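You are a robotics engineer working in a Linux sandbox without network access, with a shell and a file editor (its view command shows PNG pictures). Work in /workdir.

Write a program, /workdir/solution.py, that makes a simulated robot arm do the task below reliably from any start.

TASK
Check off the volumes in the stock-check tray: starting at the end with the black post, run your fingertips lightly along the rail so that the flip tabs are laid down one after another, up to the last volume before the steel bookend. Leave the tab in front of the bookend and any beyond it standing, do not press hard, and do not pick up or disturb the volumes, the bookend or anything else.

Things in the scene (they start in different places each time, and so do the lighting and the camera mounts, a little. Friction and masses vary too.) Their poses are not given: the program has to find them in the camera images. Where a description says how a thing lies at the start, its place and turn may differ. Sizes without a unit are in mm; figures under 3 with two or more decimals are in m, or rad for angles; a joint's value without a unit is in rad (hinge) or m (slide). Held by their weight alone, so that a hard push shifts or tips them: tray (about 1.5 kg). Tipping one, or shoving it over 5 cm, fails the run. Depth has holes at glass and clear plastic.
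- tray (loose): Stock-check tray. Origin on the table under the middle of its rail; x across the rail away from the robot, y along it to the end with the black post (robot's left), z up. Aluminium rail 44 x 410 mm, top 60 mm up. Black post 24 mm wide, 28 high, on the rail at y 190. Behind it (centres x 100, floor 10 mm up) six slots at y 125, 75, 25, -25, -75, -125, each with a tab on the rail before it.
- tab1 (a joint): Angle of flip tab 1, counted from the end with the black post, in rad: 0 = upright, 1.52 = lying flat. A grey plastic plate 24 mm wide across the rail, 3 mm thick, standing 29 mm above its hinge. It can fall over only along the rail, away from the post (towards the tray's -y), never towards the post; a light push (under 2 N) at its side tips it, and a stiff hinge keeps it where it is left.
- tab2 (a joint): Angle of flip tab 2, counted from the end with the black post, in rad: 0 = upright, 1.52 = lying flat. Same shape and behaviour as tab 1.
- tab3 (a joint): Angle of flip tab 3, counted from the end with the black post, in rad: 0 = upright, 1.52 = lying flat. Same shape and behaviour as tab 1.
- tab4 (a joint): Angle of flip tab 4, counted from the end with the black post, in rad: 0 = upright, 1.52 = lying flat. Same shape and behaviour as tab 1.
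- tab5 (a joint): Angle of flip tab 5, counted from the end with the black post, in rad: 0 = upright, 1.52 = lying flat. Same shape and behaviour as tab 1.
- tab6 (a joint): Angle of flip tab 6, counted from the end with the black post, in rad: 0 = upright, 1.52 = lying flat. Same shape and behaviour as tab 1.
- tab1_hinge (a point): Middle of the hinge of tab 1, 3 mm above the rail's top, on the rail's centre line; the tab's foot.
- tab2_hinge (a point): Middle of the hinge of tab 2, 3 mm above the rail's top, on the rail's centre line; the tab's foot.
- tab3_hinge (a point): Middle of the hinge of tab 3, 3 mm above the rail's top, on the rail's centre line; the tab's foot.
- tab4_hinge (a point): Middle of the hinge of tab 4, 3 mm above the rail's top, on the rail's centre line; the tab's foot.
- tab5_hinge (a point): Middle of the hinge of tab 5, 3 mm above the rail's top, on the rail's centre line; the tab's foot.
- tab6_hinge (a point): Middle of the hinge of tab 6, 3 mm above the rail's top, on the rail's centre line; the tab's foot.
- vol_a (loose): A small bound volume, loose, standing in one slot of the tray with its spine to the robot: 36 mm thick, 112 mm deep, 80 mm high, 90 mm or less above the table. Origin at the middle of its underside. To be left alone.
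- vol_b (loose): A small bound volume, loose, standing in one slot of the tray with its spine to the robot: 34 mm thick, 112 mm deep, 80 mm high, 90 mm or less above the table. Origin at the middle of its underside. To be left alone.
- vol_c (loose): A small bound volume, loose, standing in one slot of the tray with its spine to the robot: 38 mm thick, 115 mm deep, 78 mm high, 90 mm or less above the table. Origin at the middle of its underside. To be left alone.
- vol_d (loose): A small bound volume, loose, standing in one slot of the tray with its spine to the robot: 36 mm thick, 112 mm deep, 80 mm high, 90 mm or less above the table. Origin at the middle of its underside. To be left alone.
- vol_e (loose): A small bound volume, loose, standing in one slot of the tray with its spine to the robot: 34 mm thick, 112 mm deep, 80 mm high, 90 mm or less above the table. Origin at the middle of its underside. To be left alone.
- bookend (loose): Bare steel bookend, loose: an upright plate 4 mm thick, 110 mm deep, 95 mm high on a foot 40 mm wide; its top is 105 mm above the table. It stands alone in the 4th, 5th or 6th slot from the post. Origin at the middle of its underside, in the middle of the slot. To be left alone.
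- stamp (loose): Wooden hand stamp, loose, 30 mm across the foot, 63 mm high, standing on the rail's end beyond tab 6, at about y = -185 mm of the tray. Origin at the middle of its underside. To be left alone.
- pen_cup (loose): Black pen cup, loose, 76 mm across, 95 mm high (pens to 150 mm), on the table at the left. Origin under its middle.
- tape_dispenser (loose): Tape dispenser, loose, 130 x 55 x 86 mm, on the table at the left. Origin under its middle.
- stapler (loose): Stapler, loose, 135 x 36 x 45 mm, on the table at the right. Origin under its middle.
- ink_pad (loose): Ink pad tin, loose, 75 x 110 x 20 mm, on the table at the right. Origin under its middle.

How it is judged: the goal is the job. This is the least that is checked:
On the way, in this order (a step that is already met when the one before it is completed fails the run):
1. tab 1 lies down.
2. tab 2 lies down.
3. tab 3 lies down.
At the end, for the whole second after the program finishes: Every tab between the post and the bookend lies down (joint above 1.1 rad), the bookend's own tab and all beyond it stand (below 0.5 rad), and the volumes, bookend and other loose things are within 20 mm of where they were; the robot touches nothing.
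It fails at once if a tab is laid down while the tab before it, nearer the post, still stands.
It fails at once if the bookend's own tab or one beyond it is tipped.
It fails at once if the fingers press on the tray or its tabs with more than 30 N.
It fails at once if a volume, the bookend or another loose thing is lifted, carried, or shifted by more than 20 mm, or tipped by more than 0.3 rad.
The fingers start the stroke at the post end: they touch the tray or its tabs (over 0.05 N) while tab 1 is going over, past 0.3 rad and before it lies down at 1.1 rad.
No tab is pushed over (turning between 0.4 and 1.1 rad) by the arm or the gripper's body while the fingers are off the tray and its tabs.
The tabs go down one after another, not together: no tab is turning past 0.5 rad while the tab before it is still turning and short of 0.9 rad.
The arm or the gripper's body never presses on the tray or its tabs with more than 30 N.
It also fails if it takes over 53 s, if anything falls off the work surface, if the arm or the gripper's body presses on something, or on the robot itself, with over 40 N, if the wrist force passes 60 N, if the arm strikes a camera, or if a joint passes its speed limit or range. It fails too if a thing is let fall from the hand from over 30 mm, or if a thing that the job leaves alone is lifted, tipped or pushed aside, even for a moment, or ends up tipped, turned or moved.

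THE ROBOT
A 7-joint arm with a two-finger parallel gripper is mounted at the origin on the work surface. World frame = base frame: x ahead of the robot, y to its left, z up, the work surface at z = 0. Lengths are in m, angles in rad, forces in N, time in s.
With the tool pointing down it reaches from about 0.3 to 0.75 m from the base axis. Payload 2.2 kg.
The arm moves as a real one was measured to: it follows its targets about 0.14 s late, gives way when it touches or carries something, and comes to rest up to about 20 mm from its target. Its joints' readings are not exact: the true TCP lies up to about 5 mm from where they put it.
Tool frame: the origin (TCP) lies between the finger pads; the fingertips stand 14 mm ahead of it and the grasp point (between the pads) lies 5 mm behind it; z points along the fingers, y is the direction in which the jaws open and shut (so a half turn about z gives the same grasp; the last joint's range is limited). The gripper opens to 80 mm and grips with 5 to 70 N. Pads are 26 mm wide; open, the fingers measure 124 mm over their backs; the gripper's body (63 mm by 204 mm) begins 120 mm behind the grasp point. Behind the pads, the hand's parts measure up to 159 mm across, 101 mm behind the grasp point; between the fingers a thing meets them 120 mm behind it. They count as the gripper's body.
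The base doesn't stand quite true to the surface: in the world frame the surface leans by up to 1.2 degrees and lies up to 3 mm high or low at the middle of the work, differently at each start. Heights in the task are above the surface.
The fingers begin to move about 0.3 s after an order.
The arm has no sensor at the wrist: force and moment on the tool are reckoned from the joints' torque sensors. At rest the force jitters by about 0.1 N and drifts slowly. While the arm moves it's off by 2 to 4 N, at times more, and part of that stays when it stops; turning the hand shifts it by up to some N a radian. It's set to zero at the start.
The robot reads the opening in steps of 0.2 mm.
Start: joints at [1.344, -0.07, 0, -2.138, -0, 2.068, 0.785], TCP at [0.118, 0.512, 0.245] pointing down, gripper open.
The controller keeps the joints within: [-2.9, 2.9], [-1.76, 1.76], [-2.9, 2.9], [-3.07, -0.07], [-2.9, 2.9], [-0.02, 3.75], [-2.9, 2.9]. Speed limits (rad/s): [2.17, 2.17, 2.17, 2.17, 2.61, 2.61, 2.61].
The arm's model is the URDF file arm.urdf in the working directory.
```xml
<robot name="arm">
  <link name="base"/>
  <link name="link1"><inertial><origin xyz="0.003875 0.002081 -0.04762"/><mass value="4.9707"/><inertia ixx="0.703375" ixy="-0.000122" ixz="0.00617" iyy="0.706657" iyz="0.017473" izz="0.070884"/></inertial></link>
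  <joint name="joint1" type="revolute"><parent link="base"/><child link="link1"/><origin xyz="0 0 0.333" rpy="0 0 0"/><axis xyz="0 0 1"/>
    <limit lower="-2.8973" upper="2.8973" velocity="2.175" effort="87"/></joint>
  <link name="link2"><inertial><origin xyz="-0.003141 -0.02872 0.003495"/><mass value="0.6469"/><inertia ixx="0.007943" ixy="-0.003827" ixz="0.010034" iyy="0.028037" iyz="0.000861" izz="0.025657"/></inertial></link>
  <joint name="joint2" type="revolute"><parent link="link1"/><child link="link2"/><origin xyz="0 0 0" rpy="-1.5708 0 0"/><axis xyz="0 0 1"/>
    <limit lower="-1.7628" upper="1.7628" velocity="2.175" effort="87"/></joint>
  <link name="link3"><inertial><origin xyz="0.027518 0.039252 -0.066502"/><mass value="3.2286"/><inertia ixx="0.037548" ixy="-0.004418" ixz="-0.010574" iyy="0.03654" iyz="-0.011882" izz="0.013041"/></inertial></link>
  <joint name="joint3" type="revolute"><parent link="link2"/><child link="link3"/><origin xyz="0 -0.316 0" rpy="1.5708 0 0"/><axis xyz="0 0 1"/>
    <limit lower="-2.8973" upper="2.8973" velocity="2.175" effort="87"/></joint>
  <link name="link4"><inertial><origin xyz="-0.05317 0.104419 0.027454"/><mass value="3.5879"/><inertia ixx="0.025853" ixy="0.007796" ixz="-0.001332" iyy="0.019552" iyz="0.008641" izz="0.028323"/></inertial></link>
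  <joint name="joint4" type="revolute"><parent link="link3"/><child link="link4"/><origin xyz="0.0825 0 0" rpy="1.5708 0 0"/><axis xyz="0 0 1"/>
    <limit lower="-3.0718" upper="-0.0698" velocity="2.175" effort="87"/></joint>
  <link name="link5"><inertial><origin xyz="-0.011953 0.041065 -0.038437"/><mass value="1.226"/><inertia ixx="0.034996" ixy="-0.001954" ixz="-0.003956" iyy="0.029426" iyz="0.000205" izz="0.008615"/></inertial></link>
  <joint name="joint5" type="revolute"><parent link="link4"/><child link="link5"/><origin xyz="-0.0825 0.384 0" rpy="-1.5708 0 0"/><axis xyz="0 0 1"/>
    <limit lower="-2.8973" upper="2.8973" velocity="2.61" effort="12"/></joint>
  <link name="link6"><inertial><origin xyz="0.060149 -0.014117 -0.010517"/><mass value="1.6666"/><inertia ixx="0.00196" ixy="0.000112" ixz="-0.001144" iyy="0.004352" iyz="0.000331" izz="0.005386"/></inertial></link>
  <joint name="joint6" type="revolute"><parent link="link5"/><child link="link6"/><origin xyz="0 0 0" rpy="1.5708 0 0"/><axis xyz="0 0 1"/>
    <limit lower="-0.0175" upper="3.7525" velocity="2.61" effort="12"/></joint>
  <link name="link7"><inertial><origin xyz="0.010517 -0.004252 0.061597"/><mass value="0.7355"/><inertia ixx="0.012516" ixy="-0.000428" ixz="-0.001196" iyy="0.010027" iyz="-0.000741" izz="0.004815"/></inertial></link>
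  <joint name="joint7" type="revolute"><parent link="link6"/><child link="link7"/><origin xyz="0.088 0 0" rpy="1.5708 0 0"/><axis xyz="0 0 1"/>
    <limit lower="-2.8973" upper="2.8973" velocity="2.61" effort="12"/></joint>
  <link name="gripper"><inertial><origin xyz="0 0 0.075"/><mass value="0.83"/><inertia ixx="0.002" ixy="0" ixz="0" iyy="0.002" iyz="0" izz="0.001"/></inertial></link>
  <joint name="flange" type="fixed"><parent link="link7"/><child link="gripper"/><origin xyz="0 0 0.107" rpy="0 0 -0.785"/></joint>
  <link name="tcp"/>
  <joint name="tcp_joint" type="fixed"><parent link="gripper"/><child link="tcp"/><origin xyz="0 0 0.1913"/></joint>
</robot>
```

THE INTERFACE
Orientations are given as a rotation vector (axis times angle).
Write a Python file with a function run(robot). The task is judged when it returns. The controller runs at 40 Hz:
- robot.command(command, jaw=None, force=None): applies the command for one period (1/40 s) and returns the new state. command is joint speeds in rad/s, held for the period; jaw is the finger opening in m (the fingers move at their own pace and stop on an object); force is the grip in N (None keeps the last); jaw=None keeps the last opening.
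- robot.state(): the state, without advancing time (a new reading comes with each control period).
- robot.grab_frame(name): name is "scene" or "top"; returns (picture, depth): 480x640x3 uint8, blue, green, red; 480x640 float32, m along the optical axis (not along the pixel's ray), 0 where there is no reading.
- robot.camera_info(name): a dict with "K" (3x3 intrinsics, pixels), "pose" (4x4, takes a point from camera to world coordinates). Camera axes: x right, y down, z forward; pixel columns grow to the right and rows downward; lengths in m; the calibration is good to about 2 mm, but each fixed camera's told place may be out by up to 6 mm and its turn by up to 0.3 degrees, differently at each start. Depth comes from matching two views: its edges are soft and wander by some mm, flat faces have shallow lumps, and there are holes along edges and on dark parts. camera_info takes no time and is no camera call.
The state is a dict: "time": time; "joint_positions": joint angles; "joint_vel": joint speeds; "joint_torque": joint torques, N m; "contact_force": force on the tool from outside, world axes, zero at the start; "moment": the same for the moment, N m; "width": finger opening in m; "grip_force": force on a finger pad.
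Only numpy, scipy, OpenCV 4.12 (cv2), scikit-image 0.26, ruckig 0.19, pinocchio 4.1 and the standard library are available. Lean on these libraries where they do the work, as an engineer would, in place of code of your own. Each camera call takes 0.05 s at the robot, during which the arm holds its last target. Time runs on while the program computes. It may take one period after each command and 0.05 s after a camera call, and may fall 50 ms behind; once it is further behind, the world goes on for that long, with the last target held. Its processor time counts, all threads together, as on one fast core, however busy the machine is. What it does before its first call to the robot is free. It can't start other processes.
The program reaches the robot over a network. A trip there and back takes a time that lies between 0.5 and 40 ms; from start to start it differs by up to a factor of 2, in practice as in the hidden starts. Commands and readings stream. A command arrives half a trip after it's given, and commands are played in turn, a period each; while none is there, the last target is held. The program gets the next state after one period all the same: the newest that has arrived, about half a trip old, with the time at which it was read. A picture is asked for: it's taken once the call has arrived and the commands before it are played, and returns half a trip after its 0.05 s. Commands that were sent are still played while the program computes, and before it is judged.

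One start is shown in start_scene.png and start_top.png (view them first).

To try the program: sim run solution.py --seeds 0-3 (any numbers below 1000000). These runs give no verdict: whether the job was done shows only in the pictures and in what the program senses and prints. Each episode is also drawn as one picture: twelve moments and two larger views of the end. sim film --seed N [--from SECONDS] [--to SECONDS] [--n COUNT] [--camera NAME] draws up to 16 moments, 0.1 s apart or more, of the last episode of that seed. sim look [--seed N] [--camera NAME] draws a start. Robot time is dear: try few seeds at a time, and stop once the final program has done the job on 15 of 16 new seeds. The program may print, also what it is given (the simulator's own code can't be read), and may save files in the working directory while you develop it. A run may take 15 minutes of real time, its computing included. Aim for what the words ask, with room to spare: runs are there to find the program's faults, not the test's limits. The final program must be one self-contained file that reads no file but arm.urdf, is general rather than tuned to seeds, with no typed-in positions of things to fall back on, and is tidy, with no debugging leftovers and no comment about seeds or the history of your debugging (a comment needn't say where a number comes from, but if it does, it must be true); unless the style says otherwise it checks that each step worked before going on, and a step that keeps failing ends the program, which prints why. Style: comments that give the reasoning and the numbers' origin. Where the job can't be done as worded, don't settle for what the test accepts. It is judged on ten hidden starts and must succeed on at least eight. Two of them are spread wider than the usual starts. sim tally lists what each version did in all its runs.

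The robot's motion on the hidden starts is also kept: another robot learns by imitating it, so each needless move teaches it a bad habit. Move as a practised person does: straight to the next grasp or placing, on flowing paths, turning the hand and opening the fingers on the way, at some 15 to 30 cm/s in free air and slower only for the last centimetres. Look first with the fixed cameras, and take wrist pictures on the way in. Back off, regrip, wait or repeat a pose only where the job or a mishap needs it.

View /workdir/start_scene.png

View /workdir/start_top.png

```bash
cd /workdir; ls -la; sim --help; sim run --help; sim look --help; sim film --help; nproc; python3 -V
```

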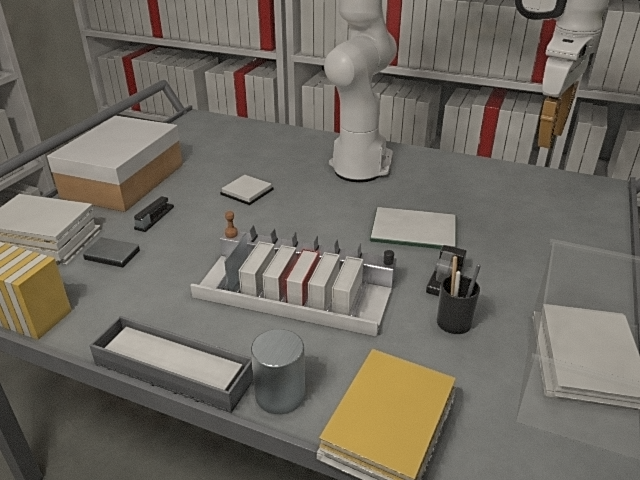

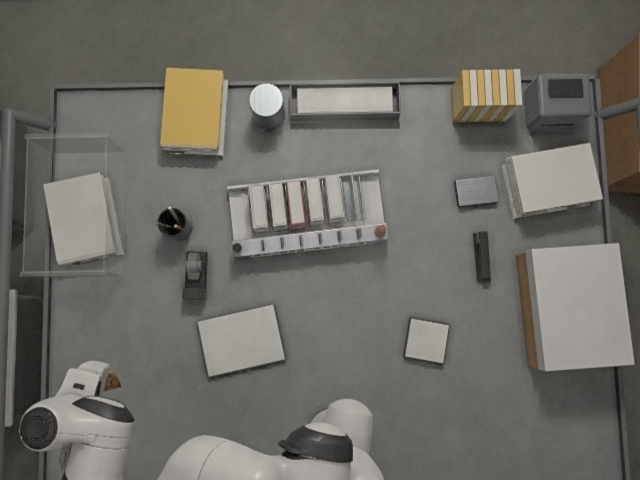

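```text
total 820
drwxr-xr-x  3 agent agent   4096 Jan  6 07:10 .
drwxr-xr-x 23 root  root    4096 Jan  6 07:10 ..
-rw-r--r--  1 agent agent   3568 Jan  1  1970 arm.urdf
drwxr-xr-x  2 agent agent   4096 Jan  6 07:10 pics
-rw-r--r--  1 agent agent 452101 Jan  1  1970 start_scene.png
-rw-r--r--  1 agent agent 368131 Jan  1  1970 start_top.png
usage: sim [-h] {run,look,film,tally} ...

positional arguments:
  {run,look,film,tally}

options:
  -h, --help            show this help message and exit
usage: sim run [-h] [--seeds SEEDS] [--film] program

positional arguments:
  program

options:
  -h, --help     show this help message and exit
  --seeds SEEDS
  --film
usage: sim look [-h] [--seed SEED] [--camera CAMERA]

options:
  -h, --help       show this help message and exit
  --seed SEED
  --camera CAMERA
usage: sim film [-h] [--seed SEED] [--from START] [--to STOP] [--n N]
                [--camera CAMERA]

options:
  -h, --help       show this help message and exit
  --seed SEED
  --from START
  --to STOP
  --n N
  --camera CAMERA
4
Python 3.13.15
```

```bash
cd /workdir; mkdir -p data; cat > grab.py <<'E'
import numpy as np, os, time
def run(robot):
    d={}
    for n in ("top","scene"):
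        i=robot.camera_info(n); d[n+"_K"]=np.array(i["K"]); d[n+"_pose"]=np.array(i["pose"])
        fr=[robot.grab_frame(n) for _ in range(3)]
        d[n+"_img"]=np.array([f[0] for f in fr]); d[n+"_dep"]=np.array([f[1] for f in fr])
    k=len(os.listdir("data"))
    np.savez("data/%d.npz"%time.time_ns(),**d)
    print(robot.state(), d["top_K"], d["top_pose"], d["scene_K"], d["scene_pose"])
E
sim run grab.py --seeds 0-7; ls -la data pics; sim tally
```

```text
seed 0: ran (1.69 s)
  peaks (forces smoothed over 0.04 s; joint_speed as a share of its limit): {'wrist_N': 0.04, 'joint_speed': 0.0}
  printed:
    {'time': 0.3833, 'joint_positions': array([ 1.34399861e+00, -7.04185125e-02,  1.61083404e-06, -2.13935483e+00,
            5.70370622e-07,  2.06779423e+00,  7.85001081e-01]), 'joint_vel': array([ 1.83636371e-04, -4.93982915e-03, -1.58919500e-03,  1.04690188e-03,
            3.18719491e-04, -8.95298330e-04,  8.71349434e-05]), 'joint_torque': array([ -0.08149308, -28.15035438,  -0.17058159,  22.80608926,
             0.53853381,   2.46820276,  -0.07624509]), 'contact_force': array([ 0.03036974, -0.22123938, -0.09461969]), 'moment': array([-0.03074437,  0.01129064,  0.01133277]), 'grip_force': 0.0, 'width': 0.080472} [[639.61888287   0.         317.49299427]
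     [  0.         639.61888287 241.36826576]
     [  0.           0.           1.        ]] [[-0.0073343  -0.99167179  0.12858179  0.2906995 ]
     [-0.99991953  0.0086041   0.00932268  0.01321927]
     [-0.01035137 -0.12850306 -0.99165509  1.71189186]
     [ 0.          0.          0.          1.        ]] [[576.29333724   0.         309.56218887]
     [  0.         576.29333724 241.55395311]
     [  0.           0.           1.        ]] [[-0.42082571  0.51415619 -0.74736145  1.48884869]
     [ 0.90695617  0.25512322 -0.33517555  0.49365388]
     [ 0.01833667 -0.81887457 -0.57367954  0.83099424]
     [ 0.          0.          0.          1.        ]]
seed 1: ran (1.71 s)
  peaks (forces smoothed over 0.04 s; joint_speed as a share of its limit): {'wrist_N': 0.05, 'joint_speed': 0.0}
  printed:
    {'time': 0.4, 'joint_positions': array([ 1.34400082e+00, -7.04220514e-02,  1.50215537e-07, -2.13935411e+00,
           -7.46859813e-07,  2.06778881e+00,  7.84999696e-01]), 'joint_vel': array([ 0.00222115,  0.00043871, -0.0021599 , -0.00206144,  0.00026131,
           -0.00021275, -0.0003797 ]), 'joint_torque': array([ -0.47336739, -27.73078157,  -0.56683215,  22.84639027,
             0.54410573,   2.44921577,  -0.05798714]), 'contact_force': array([ 0.17012138,  0.06023512, -0.05993407]), 'moment': array([-0.00252497,  0.00124018,  0.00907422]), 'grip_force': 0.0, 'width': 0.080472} [[639.61888287   0.         317.49299427]
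     [  0.         639.61888287 241.36826576]
     [  0.           0.           1.        ]] [[-2.00869135e-02 -9.92756813e-01  1.18450103e-01  3.01296146e-01]
     [-9.99792602e-01  2.03431139e-02  9.54135447e-04  4.47480278e-02]
     [-3.35686840e-03 -1.18406371e-01 -9.92959547e-01  1.73373668e+00]
     [ 0.00000000e+00  0.00000000e+00  0.00000000e+00  1.00000000e+00]] [[576.29333724   0.         309.56218887]
     [  0.         576.29333724 241.55395311]
     [  0.           0.           1.        ]] [[-0.3980318   0.49634641 -0.77149914  1.50419905]
     [ 0.91727443  0.22757493 -0.32682913  0.4823147 ]
     [ 0.0133534  -0.83776482 -0.54586793  0.76798482]
     [ 0.          0.          0.          1.        ]]
seed 2: ran (1.7 s)
  peaks (forces smoothed over 0.04 s; joint_speed as a share of its limit): {'wrist_N': 0.03, 'joint_speed': 0.0}
  printed:
    {'time': 0.3917, 'joint_positions': array([ 1.34399854e+00, -7.04171258e-02, -2.51391460e-06, -2.13935248e+00,
           -1.80203372e-06,  2.06779217e+00,  7.84999517e-01]), 'joint_vel': array([ 0.00258986, -0.00073348,  0.00081167, -0.0008572 , -0.00159289,
           -0.00048314,  0.00081603]), 'joint_torque': array([ 3.18310000e-02, -2.82537456e+01, -2.50661385e-02,  2.27766719e+01,
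            5.55995814e-01,  2.42134313e+00, -7.81188729e-02]), 'contact_force': array([ 0.10616252, -0.03580194,  0.10671615]), 'moment': array([ 0.00445813,  0.00757547, -0.00322143]), 'grip_force': 0.0, 'width': 0.080472} [[639.61888287   0.         317.49299427]
     [  0.         639.61888287 241.36826576]
     [  0.           0.           1.        ]] [[ 0.01448605 -0.99051768  0.13661948  0.27792276]
     [-0.99988137 -0.01506521 -0.00320623  0.03572645]
     [ 0.00523403 -0.13655683 -0.99061841  1.73445746]
     [ 0.          0.          0.          1.        ]] [[576.29333724   0.         309.56218887]
     [  0.         576.29333724 241.55395311]
     [  0.           0.           1.        ]] [[-0.41798365  0.52145496 -0.74389138  1.50499386]
     [ 0.90841529  0.23230066 -0.34758892  0.49773852]
     [-0.00844551 -0.8210488  -0.57079554  0.81871782]
     [ 0.          0.          0.          1.        ]]
seed 3: ran (1.69 s)
  peaks (forces smoothed over 0.04 s; joint_speed as a share of its limit): {'wrist_N': 0.02, 'joint_speed': 0.0}
  printed:
    {'time': 0.3833, 'joint_positions': array([ 1.34399237e+00, -7.04175439e-02, -5.40904892e-05, -2.13935096e+00,
           -6.87948092e-07,  2.06779581e+00,  7.85000197e-01]), 'joint_vel': array([-0.00017115,  0.00171596,  0.00098502, -0.00149672,  0.00155952,
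            0.00171646, -0.00131954]), 'joint_torque': array([  0.43615674, -28.10074678,   0.41589777,  22.71958534,
             0.56432242,   2.39680414,  -0.06201652]), 'contact_force': array([-0.21741349,  0.25709857,  0.20785838]), 'moment': array([0.00739116, 0.0163442 , 0.0029339 ]), 'grip_force': 0.0, 'width': 0.080472} [[639.61888287   0.         317.49299427]
     [  0.         639.61888287 241.36826576]
     [  0.           0.           1.        ]] [[ 0.02341137 -0.99112081  0.13088716  0.26264211]
     [-0.99968828 -0.02207296  0.01166731  0.03302429]
     [-0.00867465 -0.13111951 -0.99132862  1.7299448 ]
     [ 0.          0.          0.          1.        ]] [[576.29333724   0.         309.56218887]
     [  0.         576.29333724 241.55395311]
     [  0.           0.           1.        ]] [[-0.41512168  0.53356451 -0.73687374  1.4907973 ]
     [ 0.90971192  0.23462483 -0.34260096  0.48887154]
     [-0.00991084 -0.81256391 -0.58278785  0.83077255]
     [ 0.          0.          0.          1.        ]]
seed 4: ran (1.7 s)
  peaks (forces smoothed over 0.04 s; joint_speed as a share of its limit): {'wrist_N': 0.02, 'joint_speed': 0.0}
  printed:
    {'time': 0.3917, 'joint_positions': array([ 1.34400037e+00, -7.04192211e-02,  9.12390170e-07, -2.13935719e+00,
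           -1.12548876e-07,  2.06779132e+00,  7.84999157e-01]), 'joint_vel': array([-0.00065846,  0.00209614, -0.00234443,  0.00064805, -0.00225826,
            0.00263362,  0.00236593]), 'joint_torque': array([ -0.28171159, -27.69027206,  -0.36279063,  22.86621996,
             0.56408179,   2.45259658,  -0.0597098 ]), 'contact_force': array([-0.0917072 , -0.19345548, -0.082669  ]), 'moment': array([-0.0049716 , -0.00604817,  0.0041791 ]), 'grip_force': 0.0, 'width': 0.080472} [[639.61888287   0.         317.49299427]
     [  0.         639.61888287 241.36826576]
     [  0.           0.           1.        ]] [[ 0.01186512 -0.99210859  0.12481895  0.29406277]
     [-0.99991341 -0.01106157  0.0071288   0.03587281]
     [-0.00569185 -0.12489273 -0.99215392  1.7392994 ]
     [ 0.          0.          0.          1.        ]] [[576.29333724   0.         309.56218887]
     [  0.         576.29333724 241.55395311]
     [  0.           0.           1.        ]] [[-0.40533476  0.49623071 -0.76776222  1.51412211]
     [ 0.91415215  0.21502463 -0.34364261  0.52152112]
     [-0.00543823 -0.84114178 -0.54078733  0.79964607]
     [ 0.          0.          0.          1.        ]]
seed 5: ran (1.68 s)
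  peaks (forces smoothed over 0.04 s; joint_speed as a share of its limit): {'wrist_N': 0.03, 'joint_speed': 0.0}
  printed:
    {'time': 0.375, 'joint_positions': array([ 1.34399978e+00, -7.04154929e-02, -9.81815356e-07, -2.13935272e+00,
            8.74842567e-08,  2.06779150e+00,  7.84999410e-01]), 'joint_vel': array([ 0.000653  ,  0.00522925,  0.00083193, -0.00236522,  0.00133648,
           -0.00171335,  0.00083697]), 'joint_torque': array([ -0.12877851, -28.30751167,  -0.19512196,  22.76118408,
             0.56314872,   2.43936319,  -0.05949854]), 'contact_force': array([ 0.03990589,  0.01274152, -0.00870322]), 'moment': array([-0.03733758, -0.00082664,  0.01499388]), 'grip_force': 0.0, 'width': 0.080472} [[639.61888287   0.         317.49299427]
     [  0.         639.61888287 241.36826576]
     [  0.           0.           1.        ]] [[-0.01613445 -0.99195625  0.12554868  0.28319057]
     [-0.99985141  0.01676862  0.00399591  0.02511184]
     [-0.00606905 -0.12546555 -0.99207941  1.72066464]
     [ 0.          0.          0.          1.        ]] [[576.29333724   0.         309.56218887]
     [  0.         576.29333724 241.55395311]
     [  0.           0.           1.        ]] [[-0.43306493  0.49877347 -0.75078612  1.49518545]
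     [ 0.90069505  0.27151519 -0.33915766  0.4767075 ]
     [ 0.03468699 -0.82310663 -0.5668265   0.81582119]
     [ 0.          0.          0.          1.        ]]
seed 6: ran (1.72 s)
  peaks (forces smoothed over 0.04 s; joint_speed as a share of its limit): {'wrist_N': 0.02, 'joint_speed': 0.0}
  printed:
    {'time': 0.4083, 'joint_positions': array([ 1.34400002e+00, -7.04197757e-02, -7.91030836e-07, -2.13935805e+00,
           -1.17056754e-06,  2.06779155e+00,  7.84998520e-01]), 'joint_vel': array([-0.00060975,  0.00041759, -0.00113061,  0.00318972,  0.00038791,
            0.00477696,  0.00142333]), 'joint_torque': array([ -0.40315719, -27.85030562,  -0.49194494,  22.77033161,
             0.57180563,   2.42985776,  -0.05867986]), 'contact_force': array([ 0.01311947, -0.00595026,  0.04648847]), 'moment': array([ 0.00098409, -0.00675433,  0.01426376]), 'grip_force': 0.0, 'width': 0.080472} [[639.61888287   0.         317.49299427]
     [  0.         639.61888287 241.36826576]
     [  0.           0.           1.        ]] [[ 1.27077183e-02 -9.94485945e-01  1.04097159e-01  3.34323211e-01]
     [-9.99919235e-01 -1.26588247e-02  1.13037366e-03  2.26894678e-02]
     [ 1.93606977e-04 -1.04103117e-01 -9.94566490e-01  1.72869976e+00]
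     [ 0.00000000e+00  0.00000000e+00  0.00000000e+00  1.00000000e+00]] [[576.29333724   0.         309.56218887]
     [  0.         576.29333724 241.55395311]
     [  0.           0.           1.        ]] [[-0.40987341  0.50690851 -0.7583189   1.5017848 ]
     [ 0.91208016  0.23747842 -0.33423613  0.49425651]
     [ 0.01065724 -0.82864212 -0.55967728  0.80586053]
     [ 0.          0.          0.          1.        ]]
seed 7: ran (1.67 s)
  peaks (forces smoothed over 0.04 s; joint_speed as a share of its limit): {'wrist_N': 0.06, 'joint_speed': 0.0}
  printed:
    {'time': 0.375, 'joint_positions': array([ 1.34399915e+00, -7.04180270e-02, -2.06111044e-05, -2.13935084e+00,
           -2.04645472e-06,  2.06779031e+00,  7.85000870e-01]), 'joint_vel': array([ 0.0014935 , -0.0008365 , -0.00035472, -0.00417254, -0.00190893,
           -0.00017306, -0.00089644]), 'joint_torque': array([  0.11797026, -28.30093499,   0.07485746,  22.64384908,
             0.52654889,   2.36817661,  -0.06651049]), 'contact_force': array([ 0.05044079,  0.12679209, -0.18941837]), 'moment': array([ 0.01905484,  0.0010663 , -0.00703399]), 'grip_force': 0.0, 'width': 0.080472} [[639.61888287   0.         317.49299427]
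     [  0.         639.61888287 241.36826576]
     [  0.           0.           1.        ]] [[ 0.02979767 -0.98854103  0.14798219  0.25334143]
     [-0.99928444 -0.02601085  0.02745976  0.00559001]
     [-0.02329595 -0.14869454 -0.98860874  1.71329155]
     [ 0.          0.          0.          1.        ]] [[576.29333724   0.         309.56218887]
     [  0.         576.29333724 241.55395311]
     [  0.           0.           1.        ]] [[-0.40643154  0.52251849 -0.74952507  1.47535753]
     [ 0.91362697  0.22347711 -0.33962293  0.47280292]
     [-0.00995756 -0.82281979 -0.56821514  0.80226606]
     [ 0.          0.          0.          1.        ]]
8 run
data:
total 100840
drwxr-xr-x 2 agent agent     4096 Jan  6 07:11 .
drwxr-xr-x 4 agent agent     4096 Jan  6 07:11 ..
-rw-r--r-- 1 agent agent 12904802 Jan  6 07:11 1799219485478832108.npz
-rw-r--r-- 1 agent agent 12904802 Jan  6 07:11 1799219485486845863.npz
-rw-r--r-- 1 agent agent 12904802 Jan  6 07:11 1799219485490154946.npz
-rw-r--r-- 1 agent agent 12904802 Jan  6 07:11 1799219485498558602.npz
-rw-r--r-- 1 agent agent 12904802 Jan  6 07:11 1799219490433209601.npz
-rw-r--r-- 1 agent agent 12904802 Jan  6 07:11 1799219490884796894.npz
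-rw-r--r-- 1 agent agent 12904802 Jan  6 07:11 1799219490889420307.npz
-rw-r--r-- 1 agent agent 12904802 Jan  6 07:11 1799219490922887211.npz

pics:
total 8
drwxr-xr-x 2 agent agent 4096 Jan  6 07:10 .
drwxr-xr-x 4 agent agent 4096 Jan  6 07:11 ..
version 1, grab.py: 8 runs, on seeds 0-7; peak wrist force 0 N, highest fall 0 mm, largest shift of a thing to be left alone 0 mm
The program as it stands hasn't run.
```

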